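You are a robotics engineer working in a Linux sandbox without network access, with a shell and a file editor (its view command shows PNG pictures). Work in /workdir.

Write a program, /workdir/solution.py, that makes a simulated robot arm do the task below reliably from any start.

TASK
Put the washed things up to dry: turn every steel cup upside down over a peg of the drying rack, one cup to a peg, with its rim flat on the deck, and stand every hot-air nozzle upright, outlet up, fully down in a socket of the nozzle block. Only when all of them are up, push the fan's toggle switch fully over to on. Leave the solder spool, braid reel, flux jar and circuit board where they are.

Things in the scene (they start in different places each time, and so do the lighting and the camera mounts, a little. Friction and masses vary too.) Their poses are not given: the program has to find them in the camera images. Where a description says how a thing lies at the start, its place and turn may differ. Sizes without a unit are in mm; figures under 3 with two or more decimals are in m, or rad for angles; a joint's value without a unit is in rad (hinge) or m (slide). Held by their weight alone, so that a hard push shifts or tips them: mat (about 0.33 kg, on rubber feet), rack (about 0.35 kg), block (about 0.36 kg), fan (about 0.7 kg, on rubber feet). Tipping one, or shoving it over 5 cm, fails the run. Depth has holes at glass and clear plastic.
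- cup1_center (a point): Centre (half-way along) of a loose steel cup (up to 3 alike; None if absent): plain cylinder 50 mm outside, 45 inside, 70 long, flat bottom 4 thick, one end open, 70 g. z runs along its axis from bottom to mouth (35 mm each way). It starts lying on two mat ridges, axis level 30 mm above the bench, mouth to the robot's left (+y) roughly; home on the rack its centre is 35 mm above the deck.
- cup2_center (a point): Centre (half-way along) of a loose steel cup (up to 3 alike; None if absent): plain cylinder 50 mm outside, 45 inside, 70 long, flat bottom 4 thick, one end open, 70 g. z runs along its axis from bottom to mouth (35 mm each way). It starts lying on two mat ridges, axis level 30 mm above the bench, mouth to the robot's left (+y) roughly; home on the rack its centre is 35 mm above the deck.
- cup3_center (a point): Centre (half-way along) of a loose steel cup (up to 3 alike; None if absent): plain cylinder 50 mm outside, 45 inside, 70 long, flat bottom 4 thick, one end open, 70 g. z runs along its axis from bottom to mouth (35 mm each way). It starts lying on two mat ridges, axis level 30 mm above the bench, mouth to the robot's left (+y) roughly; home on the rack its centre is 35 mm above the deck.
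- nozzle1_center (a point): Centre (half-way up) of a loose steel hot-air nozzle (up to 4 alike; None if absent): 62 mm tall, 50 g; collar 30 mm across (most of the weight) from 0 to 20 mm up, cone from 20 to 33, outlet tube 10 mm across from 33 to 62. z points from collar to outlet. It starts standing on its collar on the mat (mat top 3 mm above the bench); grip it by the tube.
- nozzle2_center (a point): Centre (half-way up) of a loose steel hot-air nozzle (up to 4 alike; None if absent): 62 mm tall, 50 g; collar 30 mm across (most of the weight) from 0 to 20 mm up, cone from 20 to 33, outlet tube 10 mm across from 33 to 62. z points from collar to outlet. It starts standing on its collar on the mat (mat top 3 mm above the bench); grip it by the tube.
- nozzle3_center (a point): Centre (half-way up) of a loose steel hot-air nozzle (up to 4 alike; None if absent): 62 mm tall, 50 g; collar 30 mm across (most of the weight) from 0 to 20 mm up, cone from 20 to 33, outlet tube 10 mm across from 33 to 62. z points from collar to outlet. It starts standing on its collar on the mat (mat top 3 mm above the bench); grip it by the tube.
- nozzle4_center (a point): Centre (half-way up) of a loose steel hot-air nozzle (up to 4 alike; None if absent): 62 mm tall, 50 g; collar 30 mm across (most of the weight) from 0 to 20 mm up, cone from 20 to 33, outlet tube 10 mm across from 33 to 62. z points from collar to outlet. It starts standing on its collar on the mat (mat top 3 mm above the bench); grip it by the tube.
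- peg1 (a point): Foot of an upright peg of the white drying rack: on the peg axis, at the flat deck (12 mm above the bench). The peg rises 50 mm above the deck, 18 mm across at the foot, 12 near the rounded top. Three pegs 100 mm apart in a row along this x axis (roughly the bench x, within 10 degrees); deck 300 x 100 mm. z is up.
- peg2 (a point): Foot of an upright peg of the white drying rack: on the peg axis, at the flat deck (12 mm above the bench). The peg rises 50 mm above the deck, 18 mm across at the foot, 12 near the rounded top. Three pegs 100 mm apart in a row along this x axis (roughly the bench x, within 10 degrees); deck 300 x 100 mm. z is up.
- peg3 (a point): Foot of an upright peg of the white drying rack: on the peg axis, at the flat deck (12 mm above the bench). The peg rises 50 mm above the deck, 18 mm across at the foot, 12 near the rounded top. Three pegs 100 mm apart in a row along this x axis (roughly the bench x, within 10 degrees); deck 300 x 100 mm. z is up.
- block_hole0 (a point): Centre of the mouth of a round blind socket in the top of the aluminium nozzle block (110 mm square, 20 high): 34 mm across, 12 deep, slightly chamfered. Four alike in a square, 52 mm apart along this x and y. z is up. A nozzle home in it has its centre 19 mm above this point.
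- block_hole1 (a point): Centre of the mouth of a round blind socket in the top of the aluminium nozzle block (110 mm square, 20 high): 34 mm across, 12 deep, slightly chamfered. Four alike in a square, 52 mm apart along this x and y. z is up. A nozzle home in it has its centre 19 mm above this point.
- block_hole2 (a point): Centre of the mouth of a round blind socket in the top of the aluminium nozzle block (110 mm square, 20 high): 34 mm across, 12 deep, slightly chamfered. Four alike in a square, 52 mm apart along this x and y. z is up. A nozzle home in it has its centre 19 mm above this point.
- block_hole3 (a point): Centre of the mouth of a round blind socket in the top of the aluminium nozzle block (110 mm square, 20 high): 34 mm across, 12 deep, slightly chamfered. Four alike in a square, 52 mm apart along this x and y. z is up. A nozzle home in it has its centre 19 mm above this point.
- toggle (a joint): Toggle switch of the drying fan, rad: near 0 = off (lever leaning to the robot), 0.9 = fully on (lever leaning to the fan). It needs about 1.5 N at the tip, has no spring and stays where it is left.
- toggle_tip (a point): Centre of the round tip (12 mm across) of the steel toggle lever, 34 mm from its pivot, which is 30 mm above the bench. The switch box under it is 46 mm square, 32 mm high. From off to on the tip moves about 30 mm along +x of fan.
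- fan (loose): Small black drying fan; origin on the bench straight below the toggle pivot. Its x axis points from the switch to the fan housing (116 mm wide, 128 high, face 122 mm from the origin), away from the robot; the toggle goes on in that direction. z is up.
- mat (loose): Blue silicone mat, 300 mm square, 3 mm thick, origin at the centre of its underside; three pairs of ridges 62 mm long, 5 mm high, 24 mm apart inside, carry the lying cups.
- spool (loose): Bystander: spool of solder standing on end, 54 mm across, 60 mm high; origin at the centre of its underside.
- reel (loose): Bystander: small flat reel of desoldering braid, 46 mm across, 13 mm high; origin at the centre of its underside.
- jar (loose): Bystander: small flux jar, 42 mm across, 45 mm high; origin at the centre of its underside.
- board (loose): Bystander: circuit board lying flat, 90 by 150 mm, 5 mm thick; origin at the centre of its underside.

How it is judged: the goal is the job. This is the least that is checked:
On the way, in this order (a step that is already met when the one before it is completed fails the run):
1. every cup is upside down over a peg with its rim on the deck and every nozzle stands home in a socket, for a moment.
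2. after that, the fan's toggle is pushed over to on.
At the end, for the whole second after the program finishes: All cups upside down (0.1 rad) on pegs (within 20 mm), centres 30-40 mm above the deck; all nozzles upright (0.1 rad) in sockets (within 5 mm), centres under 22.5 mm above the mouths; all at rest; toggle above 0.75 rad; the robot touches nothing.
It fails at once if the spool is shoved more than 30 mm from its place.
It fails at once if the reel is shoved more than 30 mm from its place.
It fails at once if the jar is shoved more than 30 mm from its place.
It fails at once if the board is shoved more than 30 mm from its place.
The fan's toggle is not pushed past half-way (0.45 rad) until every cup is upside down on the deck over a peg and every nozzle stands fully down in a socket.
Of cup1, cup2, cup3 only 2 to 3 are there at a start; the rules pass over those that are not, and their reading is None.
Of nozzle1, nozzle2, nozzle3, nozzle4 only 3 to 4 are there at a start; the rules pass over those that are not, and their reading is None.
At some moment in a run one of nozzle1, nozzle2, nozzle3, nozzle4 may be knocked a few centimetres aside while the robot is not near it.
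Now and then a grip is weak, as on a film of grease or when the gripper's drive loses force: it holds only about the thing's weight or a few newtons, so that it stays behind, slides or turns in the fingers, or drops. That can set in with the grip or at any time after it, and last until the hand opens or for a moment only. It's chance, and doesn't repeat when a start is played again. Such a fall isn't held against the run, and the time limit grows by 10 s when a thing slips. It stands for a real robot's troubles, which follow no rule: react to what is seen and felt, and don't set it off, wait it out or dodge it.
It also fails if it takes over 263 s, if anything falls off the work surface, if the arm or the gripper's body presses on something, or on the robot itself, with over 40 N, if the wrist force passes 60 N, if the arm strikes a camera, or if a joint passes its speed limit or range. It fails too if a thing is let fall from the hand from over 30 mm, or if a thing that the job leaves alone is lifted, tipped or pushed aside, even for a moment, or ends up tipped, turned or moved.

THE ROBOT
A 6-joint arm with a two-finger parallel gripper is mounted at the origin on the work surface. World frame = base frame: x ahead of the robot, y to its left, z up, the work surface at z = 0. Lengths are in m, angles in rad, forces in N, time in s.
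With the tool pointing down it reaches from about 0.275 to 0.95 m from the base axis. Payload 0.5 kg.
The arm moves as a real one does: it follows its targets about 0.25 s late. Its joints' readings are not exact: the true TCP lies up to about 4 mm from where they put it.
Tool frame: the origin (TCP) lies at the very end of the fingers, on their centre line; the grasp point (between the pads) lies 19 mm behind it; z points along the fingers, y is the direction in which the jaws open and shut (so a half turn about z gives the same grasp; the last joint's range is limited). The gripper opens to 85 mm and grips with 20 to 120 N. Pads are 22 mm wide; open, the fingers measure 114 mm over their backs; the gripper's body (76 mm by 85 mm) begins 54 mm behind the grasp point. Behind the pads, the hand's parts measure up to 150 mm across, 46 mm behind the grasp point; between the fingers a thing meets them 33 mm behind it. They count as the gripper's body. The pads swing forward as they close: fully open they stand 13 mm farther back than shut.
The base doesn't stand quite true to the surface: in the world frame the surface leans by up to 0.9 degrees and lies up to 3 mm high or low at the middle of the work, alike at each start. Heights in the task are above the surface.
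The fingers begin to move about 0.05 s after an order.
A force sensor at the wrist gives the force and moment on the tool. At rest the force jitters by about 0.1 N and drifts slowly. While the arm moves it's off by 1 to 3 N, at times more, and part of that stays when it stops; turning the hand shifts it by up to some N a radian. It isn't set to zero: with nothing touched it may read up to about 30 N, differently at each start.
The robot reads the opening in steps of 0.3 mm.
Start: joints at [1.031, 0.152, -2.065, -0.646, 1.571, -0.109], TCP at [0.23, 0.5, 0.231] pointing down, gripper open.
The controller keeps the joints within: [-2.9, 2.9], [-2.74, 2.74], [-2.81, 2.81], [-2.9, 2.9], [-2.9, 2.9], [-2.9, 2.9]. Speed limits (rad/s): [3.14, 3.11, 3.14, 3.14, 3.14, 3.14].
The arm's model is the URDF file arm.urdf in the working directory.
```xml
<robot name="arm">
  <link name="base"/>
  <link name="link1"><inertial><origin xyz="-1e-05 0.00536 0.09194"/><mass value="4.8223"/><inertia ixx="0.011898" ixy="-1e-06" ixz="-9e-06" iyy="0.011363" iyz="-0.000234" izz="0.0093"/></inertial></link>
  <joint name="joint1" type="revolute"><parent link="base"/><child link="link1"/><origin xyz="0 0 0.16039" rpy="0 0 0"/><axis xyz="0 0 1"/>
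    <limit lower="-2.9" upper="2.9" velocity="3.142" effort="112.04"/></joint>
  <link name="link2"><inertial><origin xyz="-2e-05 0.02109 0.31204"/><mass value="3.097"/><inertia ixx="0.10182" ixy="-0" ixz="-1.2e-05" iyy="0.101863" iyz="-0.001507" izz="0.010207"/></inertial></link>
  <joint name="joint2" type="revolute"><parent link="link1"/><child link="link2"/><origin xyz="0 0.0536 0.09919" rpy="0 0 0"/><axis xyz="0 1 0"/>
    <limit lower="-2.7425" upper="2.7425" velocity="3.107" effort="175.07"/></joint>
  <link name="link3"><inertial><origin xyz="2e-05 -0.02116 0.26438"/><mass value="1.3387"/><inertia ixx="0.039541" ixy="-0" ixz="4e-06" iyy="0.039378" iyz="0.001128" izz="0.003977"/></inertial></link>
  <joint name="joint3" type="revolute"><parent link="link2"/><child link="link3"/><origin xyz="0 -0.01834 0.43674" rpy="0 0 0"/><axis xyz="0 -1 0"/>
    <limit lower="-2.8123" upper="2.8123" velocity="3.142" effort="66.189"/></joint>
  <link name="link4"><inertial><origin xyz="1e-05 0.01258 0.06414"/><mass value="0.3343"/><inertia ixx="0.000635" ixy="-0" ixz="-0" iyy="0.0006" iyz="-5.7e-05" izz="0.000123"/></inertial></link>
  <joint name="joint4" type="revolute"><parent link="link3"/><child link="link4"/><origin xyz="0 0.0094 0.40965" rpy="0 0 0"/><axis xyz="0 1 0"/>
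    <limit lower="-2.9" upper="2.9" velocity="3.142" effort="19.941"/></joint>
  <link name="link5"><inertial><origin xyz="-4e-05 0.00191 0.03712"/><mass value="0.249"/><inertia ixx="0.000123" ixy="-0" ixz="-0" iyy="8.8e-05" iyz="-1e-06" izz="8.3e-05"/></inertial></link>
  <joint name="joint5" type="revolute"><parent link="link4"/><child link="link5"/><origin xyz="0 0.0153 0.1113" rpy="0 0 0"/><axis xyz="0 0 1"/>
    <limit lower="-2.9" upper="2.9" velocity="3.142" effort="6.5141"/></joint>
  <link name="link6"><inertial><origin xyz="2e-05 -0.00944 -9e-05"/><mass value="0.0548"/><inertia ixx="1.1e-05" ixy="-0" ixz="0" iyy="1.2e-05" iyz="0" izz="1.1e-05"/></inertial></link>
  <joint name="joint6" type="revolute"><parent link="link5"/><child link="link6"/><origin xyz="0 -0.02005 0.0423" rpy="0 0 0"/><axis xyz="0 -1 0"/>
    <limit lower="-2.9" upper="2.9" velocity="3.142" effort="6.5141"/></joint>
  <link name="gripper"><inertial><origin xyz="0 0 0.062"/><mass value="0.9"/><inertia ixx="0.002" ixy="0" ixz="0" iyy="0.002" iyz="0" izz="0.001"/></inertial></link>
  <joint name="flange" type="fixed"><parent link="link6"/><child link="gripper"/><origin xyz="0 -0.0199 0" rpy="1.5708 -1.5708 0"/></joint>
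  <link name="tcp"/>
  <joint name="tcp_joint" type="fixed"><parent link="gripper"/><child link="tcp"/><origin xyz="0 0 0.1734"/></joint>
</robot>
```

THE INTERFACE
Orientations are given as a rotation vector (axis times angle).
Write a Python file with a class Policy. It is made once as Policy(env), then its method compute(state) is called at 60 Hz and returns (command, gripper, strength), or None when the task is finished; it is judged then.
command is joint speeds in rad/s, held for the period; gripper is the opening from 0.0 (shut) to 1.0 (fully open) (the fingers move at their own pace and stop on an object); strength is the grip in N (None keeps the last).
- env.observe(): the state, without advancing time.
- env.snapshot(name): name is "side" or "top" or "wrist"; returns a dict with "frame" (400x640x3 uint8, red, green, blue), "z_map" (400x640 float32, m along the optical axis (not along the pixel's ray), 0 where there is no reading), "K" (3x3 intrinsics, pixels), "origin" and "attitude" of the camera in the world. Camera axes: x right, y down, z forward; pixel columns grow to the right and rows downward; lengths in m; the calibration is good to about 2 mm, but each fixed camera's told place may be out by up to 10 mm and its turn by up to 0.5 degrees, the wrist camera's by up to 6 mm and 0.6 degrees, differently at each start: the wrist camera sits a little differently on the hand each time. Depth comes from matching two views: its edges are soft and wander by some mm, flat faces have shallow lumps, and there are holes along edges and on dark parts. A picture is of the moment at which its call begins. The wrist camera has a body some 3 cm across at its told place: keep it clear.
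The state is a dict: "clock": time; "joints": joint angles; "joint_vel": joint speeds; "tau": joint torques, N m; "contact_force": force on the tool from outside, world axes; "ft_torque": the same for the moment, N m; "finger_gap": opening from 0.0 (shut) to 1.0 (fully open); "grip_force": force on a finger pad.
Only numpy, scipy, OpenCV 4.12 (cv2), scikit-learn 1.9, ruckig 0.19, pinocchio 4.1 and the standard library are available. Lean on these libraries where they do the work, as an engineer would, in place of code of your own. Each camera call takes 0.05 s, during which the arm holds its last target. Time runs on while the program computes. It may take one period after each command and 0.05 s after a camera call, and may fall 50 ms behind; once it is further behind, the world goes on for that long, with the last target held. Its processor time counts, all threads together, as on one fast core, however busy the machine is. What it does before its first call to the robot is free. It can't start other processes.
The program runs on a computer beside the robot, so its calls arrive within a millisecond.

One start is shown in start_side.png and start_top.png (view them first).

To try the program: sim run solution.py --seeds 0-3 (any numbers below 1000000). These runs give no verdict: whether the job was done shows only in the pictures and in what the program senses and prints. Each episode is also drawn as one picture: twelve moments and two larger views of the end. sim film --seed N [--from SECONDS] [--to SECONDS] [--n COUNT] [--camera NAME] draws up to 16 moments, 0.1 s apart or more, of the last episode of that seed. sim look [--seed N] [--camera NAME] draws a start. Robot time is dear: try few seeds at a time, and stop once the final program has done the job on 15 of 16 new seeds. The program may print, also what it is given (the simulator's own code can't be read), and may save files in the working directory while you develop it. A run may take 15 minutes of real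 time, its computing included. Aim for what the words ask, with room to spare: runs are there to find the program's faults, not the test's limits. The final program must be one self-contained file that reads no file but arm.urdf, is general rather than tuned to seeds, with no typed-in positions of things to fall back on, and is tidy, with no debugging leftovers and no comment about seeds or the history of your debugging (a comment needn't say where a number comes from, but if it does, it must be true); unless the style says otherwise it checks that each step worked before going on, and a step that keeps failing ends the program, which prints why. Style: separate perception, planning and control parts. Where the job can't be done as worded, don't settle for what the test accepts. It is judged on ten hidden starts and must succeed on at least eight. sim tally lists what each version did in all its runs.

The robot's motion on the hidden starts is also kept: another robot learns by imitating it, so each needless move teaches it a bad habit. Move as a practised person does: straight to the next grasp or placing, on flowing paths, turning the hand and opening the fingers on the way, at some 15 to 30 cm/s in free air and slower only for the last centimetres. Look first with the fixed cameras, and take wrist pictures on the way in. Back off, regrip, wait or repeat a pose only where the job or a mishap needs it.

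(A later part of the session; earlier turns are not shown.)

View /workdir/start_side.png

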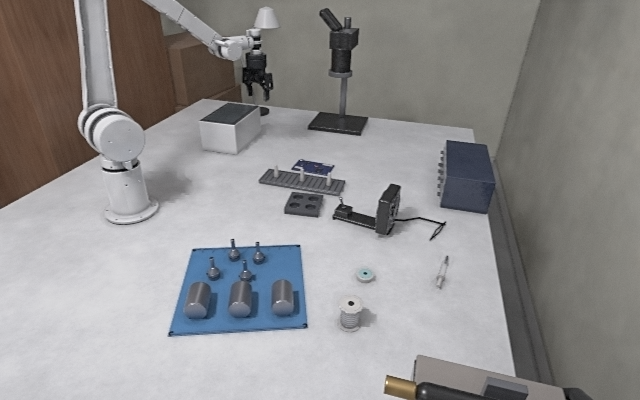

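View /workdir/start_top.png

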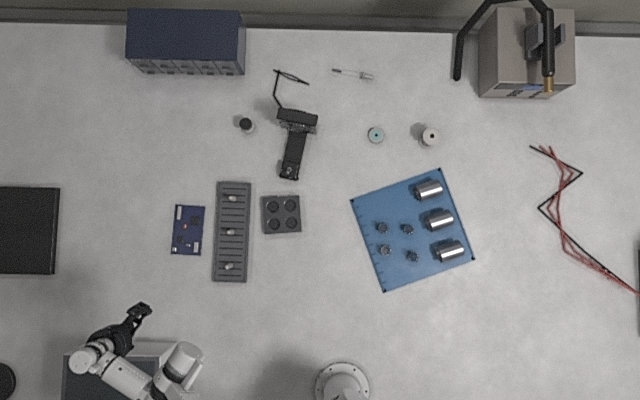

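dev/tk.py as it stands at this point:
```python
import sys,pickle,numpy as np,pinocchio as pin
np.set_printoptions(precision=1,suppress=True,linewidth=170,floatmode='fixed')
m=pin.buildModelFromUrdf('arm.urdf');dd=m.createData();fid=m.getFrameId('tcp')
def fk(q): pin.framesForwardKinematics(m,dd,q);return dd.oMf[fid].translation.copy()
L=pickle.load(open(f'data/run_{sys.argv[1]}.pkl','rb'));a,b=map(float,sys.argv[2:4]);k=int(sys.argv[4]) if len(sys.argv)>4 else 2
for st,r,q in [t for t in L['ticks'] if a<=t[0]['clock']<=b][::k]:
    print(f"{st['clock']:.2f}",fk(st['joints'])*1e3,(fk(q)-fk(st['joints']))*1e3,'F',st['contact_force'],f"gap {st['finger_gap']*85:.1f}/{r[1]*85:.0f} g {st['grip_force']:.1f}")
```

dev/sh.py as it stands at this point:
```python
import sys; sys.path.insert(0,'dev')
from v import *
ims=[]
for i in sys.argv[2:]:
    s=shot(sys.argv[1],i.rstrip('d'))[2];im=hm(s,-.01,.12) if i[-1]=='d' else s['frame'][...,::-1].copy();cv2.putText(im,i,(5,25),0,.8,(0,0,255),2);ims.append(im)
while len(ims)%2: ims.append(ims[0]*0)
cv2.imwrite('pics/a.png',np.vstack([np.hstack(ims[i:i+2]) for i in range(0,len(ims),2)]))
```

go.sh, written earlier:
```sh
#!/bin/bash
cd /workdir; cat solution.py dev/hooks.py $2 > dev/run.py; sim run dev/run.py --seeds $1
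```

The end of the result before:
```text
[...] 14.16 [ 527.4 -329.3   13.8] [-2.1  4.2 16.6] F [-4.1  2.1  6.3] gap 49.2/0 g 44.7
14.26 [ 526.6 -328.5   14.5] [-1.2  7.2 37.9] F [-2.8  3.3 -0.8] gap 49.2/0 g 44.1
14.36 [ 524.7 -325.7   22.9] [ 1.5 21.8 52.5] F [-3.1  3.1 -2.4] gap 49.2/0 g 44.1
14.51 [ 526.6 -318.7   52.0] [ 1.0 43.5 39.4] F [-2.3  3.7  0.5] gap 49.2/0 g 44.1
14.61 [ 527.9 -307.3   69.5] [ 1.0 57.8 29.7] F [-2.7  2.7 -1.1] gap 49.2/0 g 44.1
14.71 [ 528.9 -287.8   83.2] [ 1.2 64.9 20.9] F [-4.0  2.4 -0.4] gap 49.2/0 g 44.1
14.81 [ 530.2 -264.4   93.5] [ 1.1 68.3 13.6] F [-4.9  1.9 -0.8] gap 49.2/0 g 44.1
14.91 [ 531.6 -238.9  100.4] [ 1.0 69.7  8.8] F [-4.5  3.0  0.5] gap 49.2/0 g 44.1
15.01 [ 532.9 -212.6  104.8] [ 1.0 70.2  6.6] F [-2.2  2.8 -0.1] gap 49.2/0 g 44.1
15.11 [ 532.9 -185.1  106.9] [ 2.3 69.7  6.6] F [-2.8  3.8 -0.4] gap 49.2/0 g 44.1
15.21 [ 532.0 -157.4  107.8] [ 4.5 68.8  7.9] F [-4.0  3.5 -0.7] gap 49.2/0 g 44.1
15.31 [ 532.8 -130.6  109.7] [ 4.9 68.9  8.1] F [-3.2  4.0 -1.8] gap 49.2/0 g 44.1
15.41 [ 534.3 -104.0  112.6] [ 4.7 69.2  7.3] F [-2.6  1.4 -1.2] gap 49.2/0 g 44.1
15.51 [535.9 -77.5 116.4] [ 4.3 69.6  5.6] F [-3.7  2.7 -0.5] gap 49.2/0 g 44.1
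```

```bash
cd /workdir && dev/go.sh 20-23 dev/drop.py
```

```text
seed 20: ran (39.97 s, 0.35 s of it while the program computed)
  peaks (forces smoothed over 0.04 s; joint_speed as a share of its limit): {'wrist_N': 3.78, 'joint_speed': 0.43}
  printed:
    TEST DROP cup 6.8 at [0.4407 0.0058 0.1201]
    6.9 s: the grip on the cup has gone weak
    7.1 s: the cup slipped from the hand
    9.0 s: the wrist camera cannot make out the cup
    14.4 s: the cup is nowhere to be seen
    20.4 s: the cup is nowhere to be seen
    26.4 s: the cup is nowhere to be seen
    32.4 s: the cup is nowhere to be seen
    38.4 s: the cup is nowhere to be seen
    Stopping: a step keeps failing: the cup is nowhere to be seen
    /workdir/data/run_5108_899.pkl at 38.4
seed 21: ran (65.99 s, 0.59 s of it while the program computed)
  peaks (forces smoothed over 0.04 s; joint_speed as a share of its limit): {'wrist_N': 8.62, 'joint_speed': 0.52}
  printed:
    6.8 s: the grip on the cup does not hold
    TEST DROP cup 18.3 at [0.5575 0.284  0.1134]
    18.4 s: the grip on the cup has gone weak
    18.7 s: the cup slipped from the hand
    24.7 s: the grip on the cup does not hold
    26.2 s: the grip on the cup does not hold
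    TEST DROP nozzle 40.8 at [ 0.5687 -0.0219  0.1066]
    40.9 s: the grip on the nozzle has gone weak
    41.1 s: the nozzle slipped from the hand
    Everything is up and the fan is on.
    /workdir/data/run_5099_898.pkl at 64.1
seed 22: ran (63.56 s, 0.61 s of it while the program computed)
  peaks (forces smoothed over 0.04 s; joint_speed as a share of its limit): {'wrist_N': 7.22, 'joint_speed': 0.76}
  printed:
    TEST DROP cup 12.9 at [ 0.6663 -0.14    0.0877]
    12.9 s: the grip on the cup has gone weak
    13.1 s: the cup slipped from the hand
    TEST DROP nozzle 43.8 at [0.5344 0.0755 0.1095]
    43.9 s: the grip on the nozzle has gone weak
    44.1 s: the nozzle slipped from the hand
    54.6 s: the grip on the nozzle does not hold
    Everything is up and the fan is on.
    /workdir/data/run_4799_594.pkl at 61.7
seed 23: ran (46.12 s, 0.58 s of it while the program computed)
  peaks (forces smoothed over 0.04 s; joint_speed as a share of its limit): {'wrist_N': 32.23, 'joint_speed': 0.46}
  printed:
    TEST DROP cup 14.3 at [0.5161 0.2536 0.1419]
    14.3 s: the grip on the cup has gone weak
    14.6 s: the cup slipped from the hand
    17.2 s: the wrist camera cannot make out the cup
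    18.2 s: the wrist camera cannot make out the cup
    22.8 s: no grip on the cup is clear
    TEST DROP nozzle 26.8 at [0.5014 0.1144 0.1101]
    26.9 s: the grip on the nozzle has gone weak
    26.9 s: there is no clear way to put the nozzle down
    33.4 s: no grip on the cup is clear
    38.9 s: no grip on the cup is clear
    44.4 s: no grip on the cup is clear
    Stopping: a step keeps failing: no grip on the cup is clear
    /workdir/data/run_5005_740.pkl at 44.4
seed 20 drawn, picture: /workdir/pics/film_73_20.png
seed 21 drawn, picture: /workdir/pics/film_73_21.png
seed 22 drawn, picture: /workdir/pics/film_73_22.png
seed 23 drawn, picture: /workdir/pics/film_73_23.png
4 run
```

View /workdir/pics/film_73_20.png

View /workdir/pics/film_73_23.png

View /workdir/pics/film_73_22.png

```bash
cd /workdir && sed -n '/TEST DROP cup/,$p' data/run_5108_899.txt | cut -c1-170 | head -30; echo; sed -n '/TEST DROP cup/,$p' data/run_5005_740.txt | cut -c1-170|head -90; sim tally | tail -3
```

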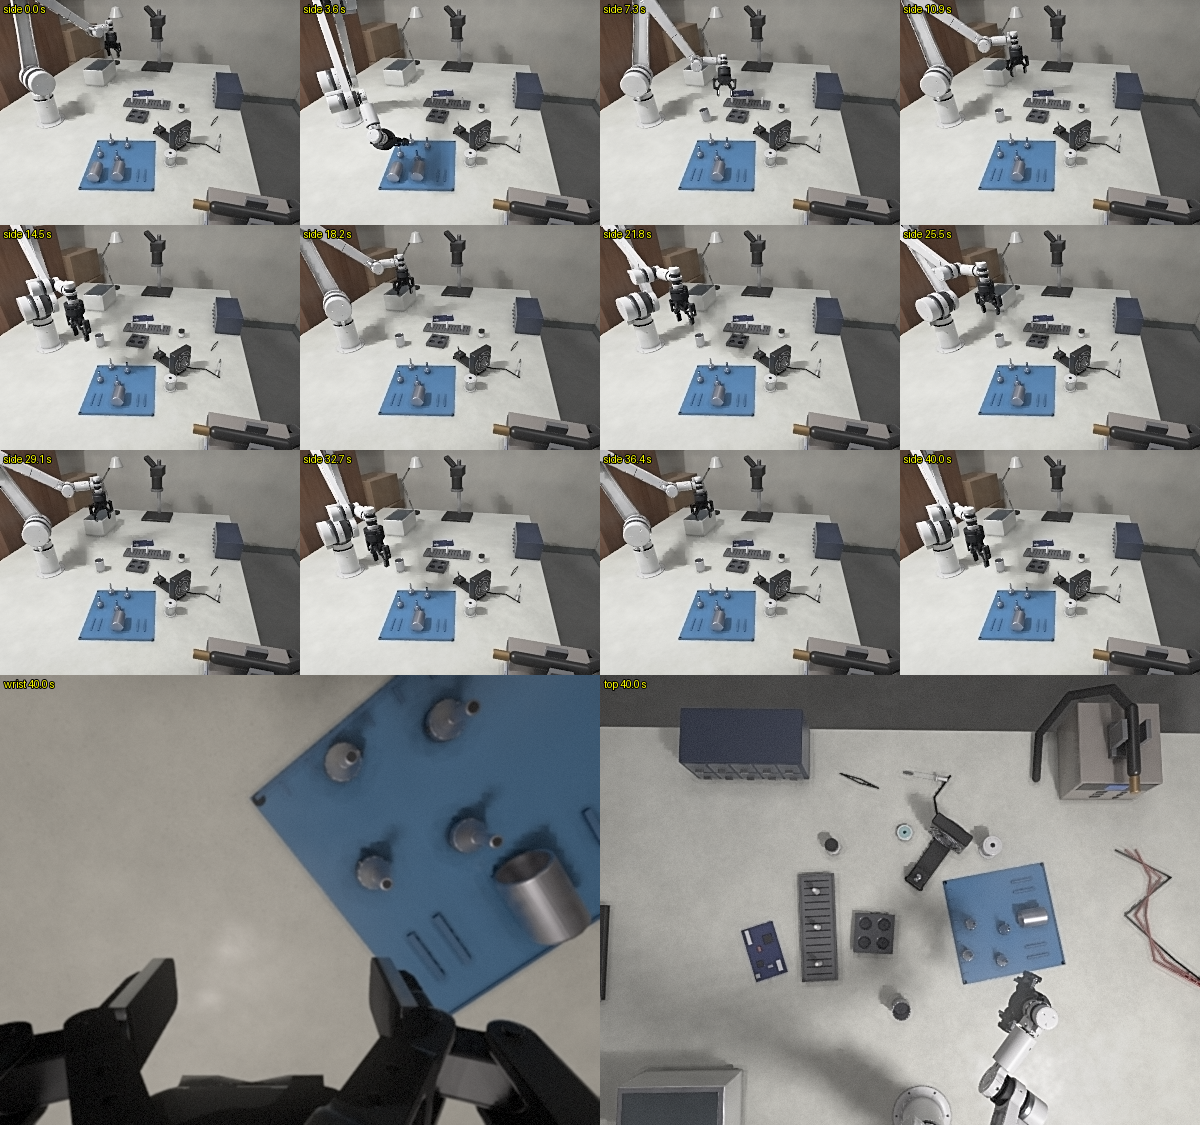

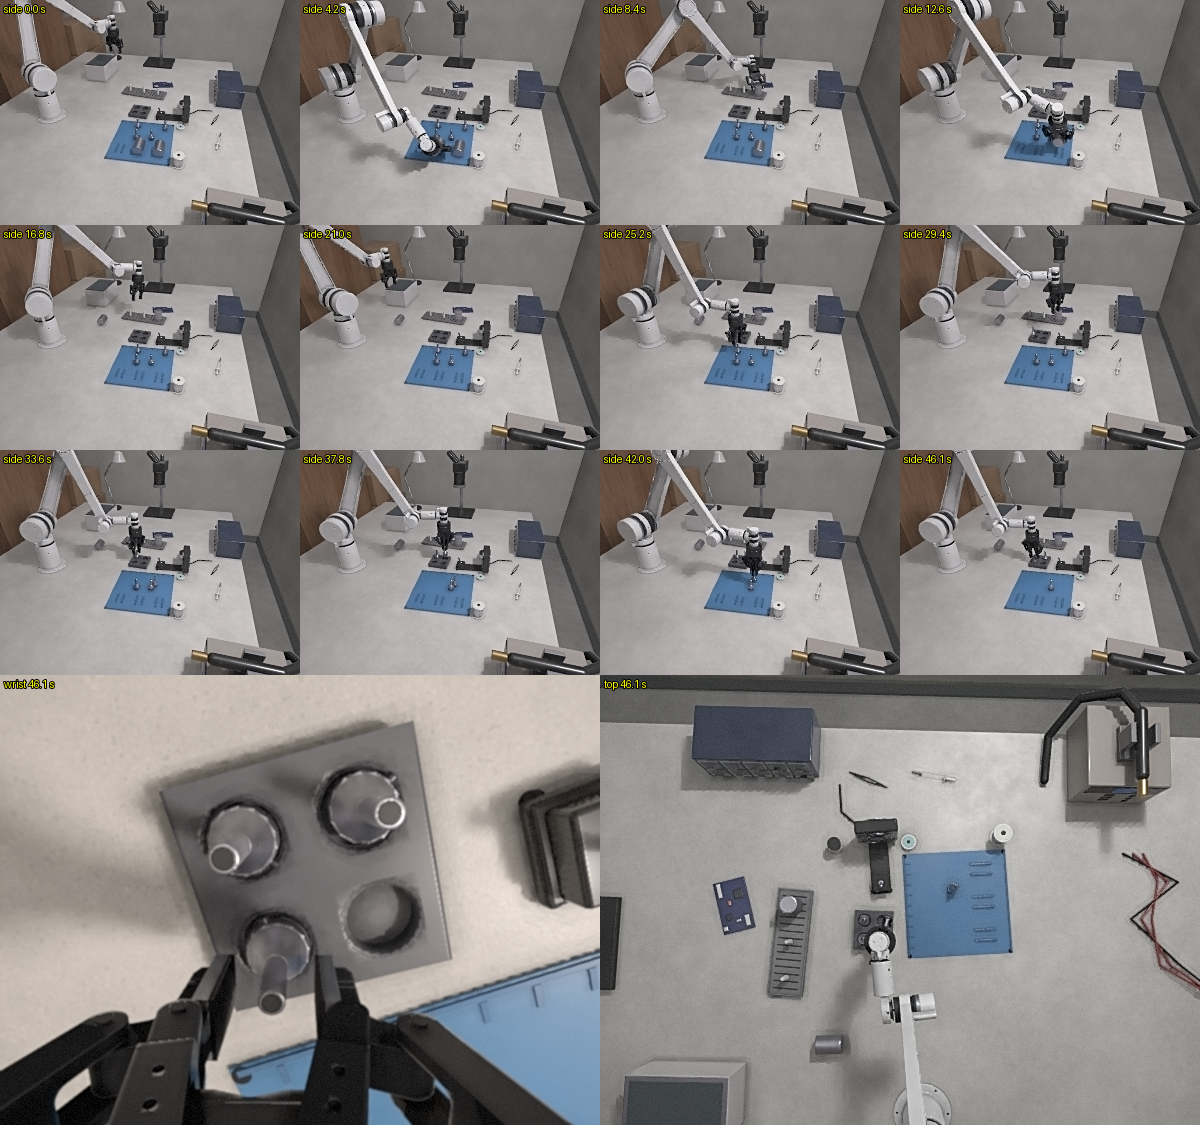

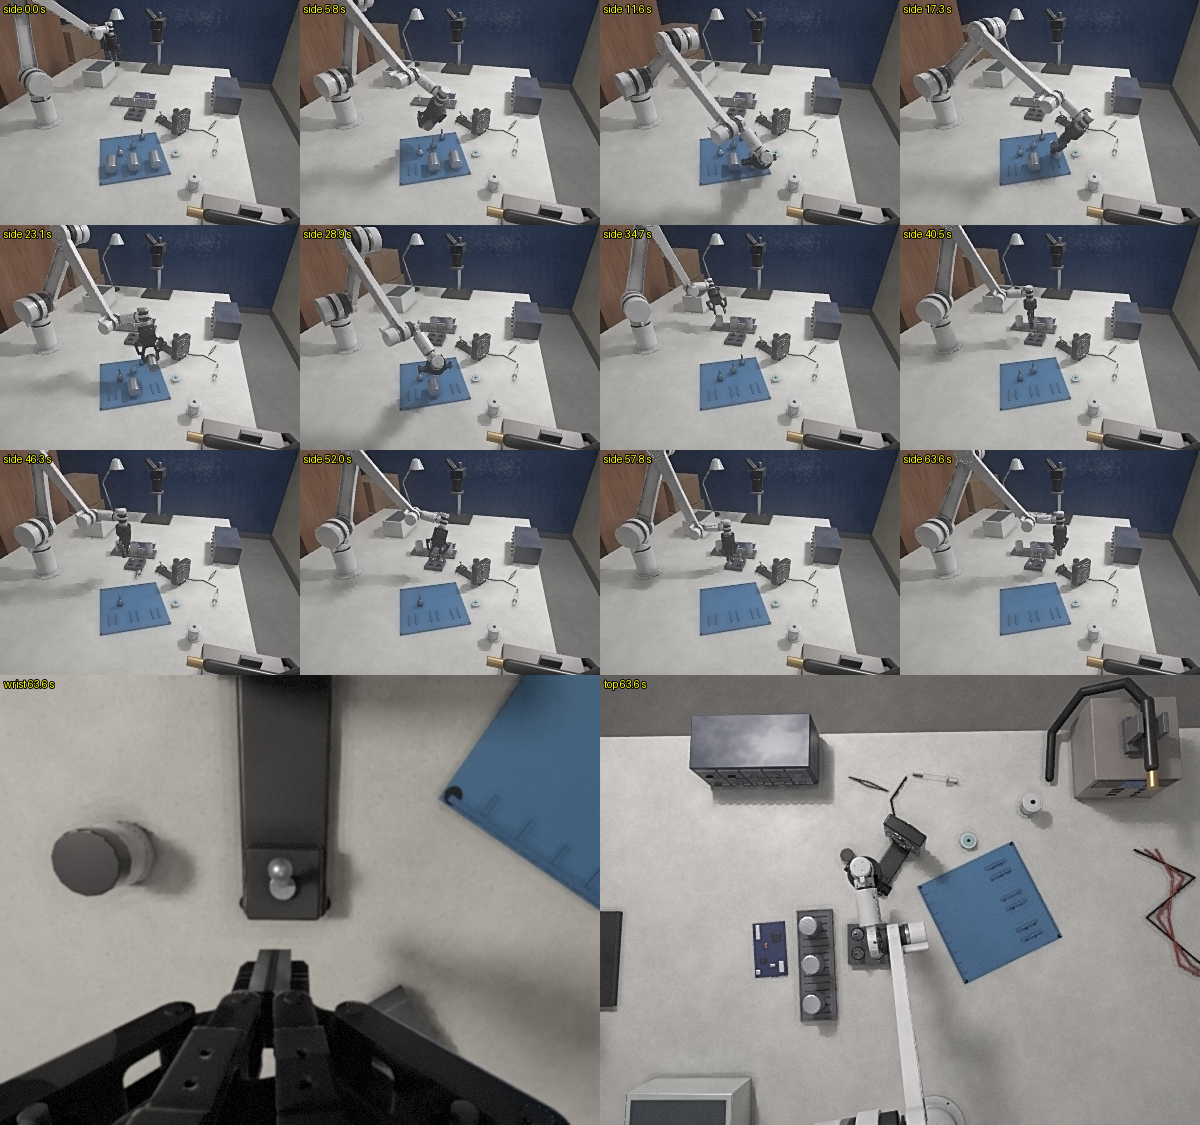

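```text
  6.80 !! TEST DROP cup 6.8 at [0.4407 0.0058 0.1201]
  6.87 !! 6.9 s: the grip on the cup has gone weak
  7.07 !! 7.1 s: the cup slipped from the hand
  7.68 shot 5 top
  7.68 review (56ms) -> False
  7.68 route (4ms) 0.0 0.0 -> len 0.149 top 0.166
  9.00 shot 6 wrist
  9.00 !! 9.0 s: the wrist camera cannot make out the cup
  9.50 shot 7 top
  9.50 review (49ms) -> False
  9.50 route (4ms) 0.0 0.0 -> len 0.394 top 0.221
 11.70 shot 8 top
 11.70 review (48ms) -> False
 11.70 route (0ms) 0.0 0.0 -> len 0.541 top 0.235
 14.45 shot 9 top
 14.45 review (60ms) -> False
 14.45 !! 14.4 s: the cup is nowhere to be seen
 14.95 shot 10 top
 14.95 review (52ms) -> False
 14.95 route (4ms) 0.0 0.0 -> len 0.541 top 0.235
 17.70 shot 11 top
 17.70 review (52ms) -> False
 17.70 route (4ms) 0.0 0.0 -> len 0.540 top 0.235
 20.43 shot 12 top
 20.43 review (52ms) -> False
 20.43 !! 20.4 s: the cup is nowhere to be seen
 20.93 shot 13 top
 20.93 review (44ms) -> False
 20.93 route (0ms) 0.0 0.0 -> len 0.541 top 0.235
 23.68 shot 14 top

 14.28 !! TEST DROP cup 14.3 at [0.5161 0.2536 0.1419]
 14.35 !! 14.3 s: the grip on the cup has gone weak
 14.57 !! 14.6 s: the cup slipped from the hand
 15.15 shot 10 top
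 15.15 review (64ms) -> True
 15.15 route (4ms) 0.0 0.0 -> len 0.072 top 0.143
 17.20 shot 11 wrist
 17.20 !! 17.2 s: the wrist camera cannot make out the cup
 17.70 shot 12 top
 17.70 review (60ms) -> False
 17.70 route (4ms) 0.0 0.0 -> len 0.012 top 0.134
 18.23 shot 13 wrist
 18.23 !! 18.2 s: the wrist camera cannot make out the cup
 18.73 shot 14 top
 18.73 review (60ms) -> False
 18.73 route (4ms) 0.0 0.0 -> len 0.349 top 0.220
 20.77 shot 15 top
 20.77 review (60ms) -> True
 20.77 route (4ms) 0.0 0.0 -> len 0.153 top 0.200
 21.97 shot 16 wrist
 22.12 _by_its_mouth (1ms) -> [184.9 258.8  28.5] ax [-0.072  0.997  0.01 ]
 22.12 note_item (0ms) [184.9 258.8  28.5] ax [-0.072  0.997  0.01 ] -> None
 22.12 route (0ms) 0.0 0.0 -> len 0.011 top 0.123
 22.63 shot 17 wrist
 22.78 _by_its_mouth (3ms) -> [184.7 258.9  28.4] ax [-0.073  0.997  0.006]
 22.78 note_item (0ms) [184.7 258.9  28.4] ax [-0.073  0.997  0.006] -> None
 22.78 is_home (0ms) [184.7 258.9  28.4] ax [-0.073  0.997  0.006] -> False
 22.78 is_home (0ms) [184.7 258.9  28.4] ax [-0.073  0.997  0.006] -> False
 22.78 grip (16ms) -> None
 22.78 !! 22.8 s: no grip on the cup is clear
 22.78 grip (20ms) -> q [-0.1   0.54 -2.22 -1.19  1.57 -2.72] gap 0.032 hold [0. 0. 7.] ax [0. 0. 1.]
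 22.78 route (0ms) 0.0 0.035 -> len 0.516 top 0.124
 24.73 shot 18 wrist
 24.73 item (20ms) nozzle [532.9   6.7  33.8] ax [ 0.  0. -1.] -> [531.9   6.2  33.3] ax [ 0.  0. -1.]
 24.92 shot 19 wrist
 24.92 item (21ms) nozzle [531.9   6.2  33.3] ax [ 0.  0. -1.] -> [531.9   6.6  33.3] ax [ 0.  0. -1.]
 24.92 note_item (0ms) [531.9   6.6  33.3] ax [ 0.  0. -1.] -> None
 25.73 route (0ms) 0.02 0.035 -> len 0.266 top 0.109
 26.17 shot 20 wrist
 26.17 held (16ms) [ 0.7 -0.3  8.2] ax [ 0.002 -0.001  1.   ] -> [ 0.7 -0.1  8.2] ax [ 0.002 -0.001  1.   ]
 26.78 !! TEST DROP nozzle 26.8 at [0.5014 0.1144 0.1101]
 26.85 shot 21 wrist
 26.85 held (26ms) [ 0.7 -0.1  8.2] ax [ 0.002 -0.001  1.   ] -> [ 0.8 -0.1  8.1] ax [ 0.002 -0.001  1.   ]
 26.85 block (27ms) -> [500.3 150.    0.4] ax [ 0.008 -0.007  1.   ]
 26.85 !! 26.9 s: the grip on the nozzle has gone weak
 26.85 stop_dead (0ms) -> None
 26.92 shot 22 wrist
 26.92 held (121ms) [ 0.8 -0.1  8.1] ax [ 0.002 -0.001  1.   ] -> [-22.6   0.7  -8.7] ax [-0.98  -0.001 -0.199]
 26.92 !! 26.9 s: there is no clear way to put the nozzle down
 27.40 stop_dead (0ms) -> None
 28.20 shot 23 top
 28.20 review (60ms) -> False
 28.20 route (4ms) 0.0 0.0 -> len 0.167 top 0.165
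 29.52 shot 24 wrist
 29.67 note_item (0ms) [466.4 132.5  50.8] ax [ 0.003 -0.01  -1.   ] -> None
 29.67 is_home (0ms) [466.4 132.5  50.8] ax [ 0.003 -0.01  -1.   ] -> False
 29.67 is_home (0ms) [466.4 132.5  50.8] ax [ 0.003 -0.01  -1.   ] -> False
 29.67 is_home (0ms) [466.4 132.5  50.8] ax [ 0.003 -0.01  -1.   ] -> False
 29.67 is_home (0ms) [466.4 132.5  50.8] ax [ 0.003 -0.01  -1.   ] -> False
 29.67 grip (8ms) -> q [ 0.15  0.44 -2.35 -1.22  1.57 -2.46] gap 0.032 hold [-0.2 -0.1  7. ] ax [-0.008 -0.007  1.   ]
 29.67 route (4ms) 0.0 0.035 -> len 0.196 top 0.146
 30.17 shot 25 wrist
 30.17 item (20ms) nozzle [466.4 132.5  50.8] ax [ 0.003 -0.01  -1.   ] -> [466.1 132.3  50.6] ax [ 0.003 -0.01  -1.   ]
 30.62 shot 26 wrist
 30.62 item (11ms) nozzle [466.1 132.3  50.6] ax [ 0.003 -0.01  -1.   ] -> [466.5 132.7  51.3] ax [ 0.003 -0.01  -1.   ]
 30.62 note_item (0ms) [466.5 132.7  51.3] ax [ 0.003 -0.01  -1.   ] -> None
 31.35 route (0ms) 0.02 0.035 -> len 0.116 top 0.096
 31.78 shot 27 wrist
 31.78 held (20ms) [-0.2 -0.4  7.9] ax [-0.009 -0.006  1.   ] -> [-0.1  0.   7.9] ax [-0.009 -0.006  1.   ]
 31.85 shot 28 wrist
 31.85 held (24ms) [-0.1  0.   7.9] ax [-0.009 -0.006  1.   ] -> [-0.1  0.1  8. ] ax [-0.009 -0.006  1.   ]
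 31.85 block (24ms) -> [500.1 149.5   0.6] ax [ 0.008 -0.005  1.   ]
 33.27 stop_dead (0ms) -> None
 33.28 shot 29 top
 33.28 review (44ms) -> False
 33.40 grip (13ms) -> None
 33.40 !! 33.4 s: no grip on the cup is clear
 33.40 grip (12ms) -> q [-0.26  0.57 -2.15 -1.15  1.57 -2.61] gap 0.032 hold [0. 0. 7.] ax [0. 0. 1.]
 33.40 route (0ms) 0.023121678839645166 0.035 -> len 0.354 top 0.108
 33.95 shot 30 wrist
 33.95 block (24ms) -> [500.  149.6   0.5] ax [ 0.007 -0.007  1.   ]
 33.95 item (16ms) nozzle [474.  175.   39.9] ax [ 0.  0. -1.] -> [475.  175.6  39.4] ax [ 0.  0. -1.]
 33.95 is_home (0ms) [475.  175.6  39.4] ax [ 0.  0. -1.] -> True
 35.00 shot 31 wrist
 35.00 item (20ms) nozzle [554.4 -83.   33. ] ax [ 0.  0. -1.] -> [552.7 -86.1  32.8] ax [ 0.  0. -1.]
 35.00 note_item (0ms) [552.7 -86.1  32.8] ax [ 0.  0. -1.] -> None
 36.03 route (0ms) 0.02 0.035 -> len 0.344 top 0.109
 36.47 shot 32 wrist
 36.47 held (16ms) [ 0.4 -0.2  7.9] ax [-0.001  0.001  1.   ] -> [ 0.7 -0.2  7.8] ax [-0.001  0.001  1.   ]
 37.45 shot 33 wrist
version 11, dev/run.py: 4 runs, on seeds 20-23; peak wrist force 8 N, highest fall 0 mm, largest shift of a thing to be left alone 1 mm
version 12, dev/run.py: 4 runs, on seeds 20-23; peak wrist force 32 N, highest fall 66 mm, largest shift of a thing to be left alone 1 mm
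The program as it stands hasn't run.
```

```bash
cd /workdir && python dev/tk.py 5005_740 26.7 28.3 4; python dev/tk.py 5005_740 14.2 15.4 4; cat dev/t4.py; cat > /tmp/a.py <<'E'
exec(open('dev/t4.py').read())
E
python dev/sh.py 5108_899 8 8d 9 9d
```

View /workdir/pics/a.png

```text
26.70 [508.0  93.5 108.2] [-26.1  63.5  -2.2] F [-7.8  4.6 -1.0] gap 8.7/0 g 26.0
26.77 [502.7 110.3 109.9] [-25.7  56.4  -9.6] F [-8.9  5.1 -1.2] gap 8.7/0 g 26.0
26.83 [497.3 126.3 109.9] [-23.3  48.3 -19.5] F [-8.6  5.6 -1.5] gap 8.7/0 g 26.0
27.00 [486.6 156.9 105.3] [-3.4 -0.9 -7.9] F [-8.9  7.9 -1.0] gap 12.9/0 g 0.0
27.07 [484.8 159.2 101.9] [ -2.3  -3.3 -10.8] F [-8.6  6.1 -1.1] gap 9.4/0 g 0.0
27.13 [484.4 159.0 100.3] [ -2.5  -3.2 -18.4] F [-8.6  5.3  0.1] gap 0.6/0 g 0.0
27.20 [484.6 158.9  98.9] [ -2.9  -3.1 -24.2] F [-8.5  5.4  0.4] gap 0.0/0 g 0.0
27.27 [484.7 158.3  95.1] [ -3.0  -2.6 -26.2] F [-8.5  5.9  0.1] gap 0.0/0 g 0.0
27.33 [484.1 157.6  88.7] [ -2.1  -1.8 -24.4] F [-8.2  5.6 -0.2] gap 0.0/0 g 0.0
27.40 [483.5 157.0  81.6] [-0.2 -0.3 -5.5] F [-12.4   5.3  16.4] gap -0.0/32 g 10.1
27.47 [484.5 157.0  76.4] [-0.9  0.1  5.1] F [-7.0  5.6  3.4] gap 1.3/32 g 2.2
27.53 [488.3 157.8  76.3] [-4.7 -0.8  5.3] F [-9.6  8.3 31.3] gap 10.7/32 g 17.0
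27.60 [487.9 157.6  76.8] [-4.4 -0.6  4.8] F [-5.7  6.1 17.3] gap 20.7/32 g 12.9
27.67 [486.1 157.1  76.9] [-2.5 -0.1  4.6] F [-7.7  5.7  4.7] gap 30.4/32 g 6.3
27.73 [485.0 156.9  77.3] [-1.5  0.1  4.2] F [-8.0  5.6  1.0] gap 32.0/32 g 2.7
27.80 [484.0 156.7  77.5] [-0.5  0.3  4.0] F [-8.3  5.4 -0.5] gap 32.0/32 g 0.0
27.87 [483.4 156.6  78.1] [0.1 0.4 3.4] F [-7.7  5.2 -1.0] gap 32.0/32 g 0.0
27.93 [483.5 156.6  79.2] [0.0 0.4 2.4] F [-8.4  5.0 -0.6] gap 32.0/32 g 0.0
28.00 [483.7 156.7  80.1] [-0.2  0.3  1.4] F [-8.1  4.9 -0.9] gap 32.0/32 g 0.0
28.07 [483.8 156.7  80.8] [-0.3  0.3  0.8] F [-8.2  4.8 -0.9] gap 32.0/32 g 0.0
28.13 [483.9 156.7  81.2] [-0.3  0.3  0.4] F [-8.4  4.9 -1.1] gap 32.0/32 g 0.0
28.20 [483.9 156.7  81.5] [-0.4  0.3  0.1] F [-8.3  5.2 -1.0] gap 32.0/32 g 0.0
14.20 [525.9 233.5 140.7] [-31.3  64.4  -0.3] F [-7.1  3.6 -1.5] gap 48.8/0 g 43.8
14.27 [518.3 249.8 141.9] [-30.5  64.9  -1.3] F [-6.4  3.9 -2.4] gap 48.8/0 g 43.8
14.33 [509.8 265.3 142.0] [-28.8  65.9  -2.4] F [-6.7  3.7 -4.0] gap 48.8/0 g 43.8
14.40 [502.5 281.6 142.7] [-27.6  64.2  -5.4] F [-6.9  3.0 -3.4] gap 53.1/0 g 0.0
14.47 [496.0 298.5 143.3] [-24.4  57.0  -8.7] F [-6.7  3.5 -3.2] gap 53.1/0 g 0.0
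14.53 [490.1 315.0 143.4] [-19.6  45.4 -10.8] F [-7.1  2.3 -2.3] gap 49.5/0 g 0.0
14.60 [484.8 329.9 142.3] [-14.7  31.8 -10.3] F [-7.3  5.1 -1.4] gap 39.8/75 g 0.0
14.67 [480.6 341.7 140.4] [-10.6  20.0  -8.4] F [-7.0  4.0 -0.8] gap 43.3/75 g 0.0
14.73 [477.2 349.9 138.0] [-8.0 10.9 -5.9] F [-7.0  4.2 -2.5] gap 53.1/75 g 0.0
14.80 [474.7 354.7 135.9] [-5.7  5.8 -3.7] F [-6.2  4.5 -2.3] gap 62.8/75 g 0.0
14.87 [472.8 357.2 134.5] [-3.8  3.4 -2.3] F [-6.2  3.8 -1.5] gap 72.1/75 g 0.0
14.93 [471.5 358.5 133.8] [-2.5  2.1 -1.6] F [-6.2  3.8 -1.7] gap 75.0/75 g 0.0
15.00 [470.8 359.3 133.5] [-1.9  1.2 -1.3] F [-6.2  3.3 -1.8] gap 75.0/75 g 0.0
15.07 [470.4 359.8 133.3] [-1.5  0.6 -1.2] F [-6.1  3.5 -1.8] gap 75.0/75 g 0.0
15.13 [470.0 360.1 133.2] [-1.2  0.2 -1.0] F [-6.2  3.7 -1.7] gap 75.0/75 g 0.0
15.25 [469.6 360.4 132.9] [-0.8 -0.1 -0.5] F [-6.1  3.8 -1.9] gap 75.0/75 g 0.0
15.32 [469.5 360.5 132.8] [-0.8 -0.2  0.9] F [-6.1  3.9 -1.7] gap 75.0/75 g 0.0
15.38 [469.3 360.6 132.8] [-1.9 -0.2  3.5] F [-6.3  3.8 -1.6] gap 75.0/75 g 0.0
import sys; sys.path.insert(0,'dev')
from v import shot
exec(open('solution.py').read())
np.set_printoptions(precision=4,suppress=True,linewidth=170)
K=Kinematics()
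def setup(run):
    n,st,s=shot(run,1);return WristCamera(s,K.pose(st['joints']))
def view(run,i,w=None):
    w=w or setup(run);n,st,s=shot(run,i);return w.view(s,camera_pose(s)*w.told_mount.inverse(),st['finger_gap']*.085)
def scat(P,Q=None,sc=8000):
    im=np.zeros((800,1600,3),np.uint8)
    for k in (0,1):
        for g in range(-50,51,10): cv2.line(im,(400+800*k+int(g*sc/1e3),0),(400+800*k+int(g*sc/1e3),800),(50,50,50));cv2.line(im,(0,400+int(g*sc/1e3)),(1600,400+int(g*sc/1e3)),(50,50,50))
        for A,c in ((P,(255,255,255)),(Q,(0,0,255))):
            if A is not None:
                for p in A: cv2.circle(im,(int(400+800*k+p[k]*sc),int(400+p[2]*sc)),0,c)
    return im
```

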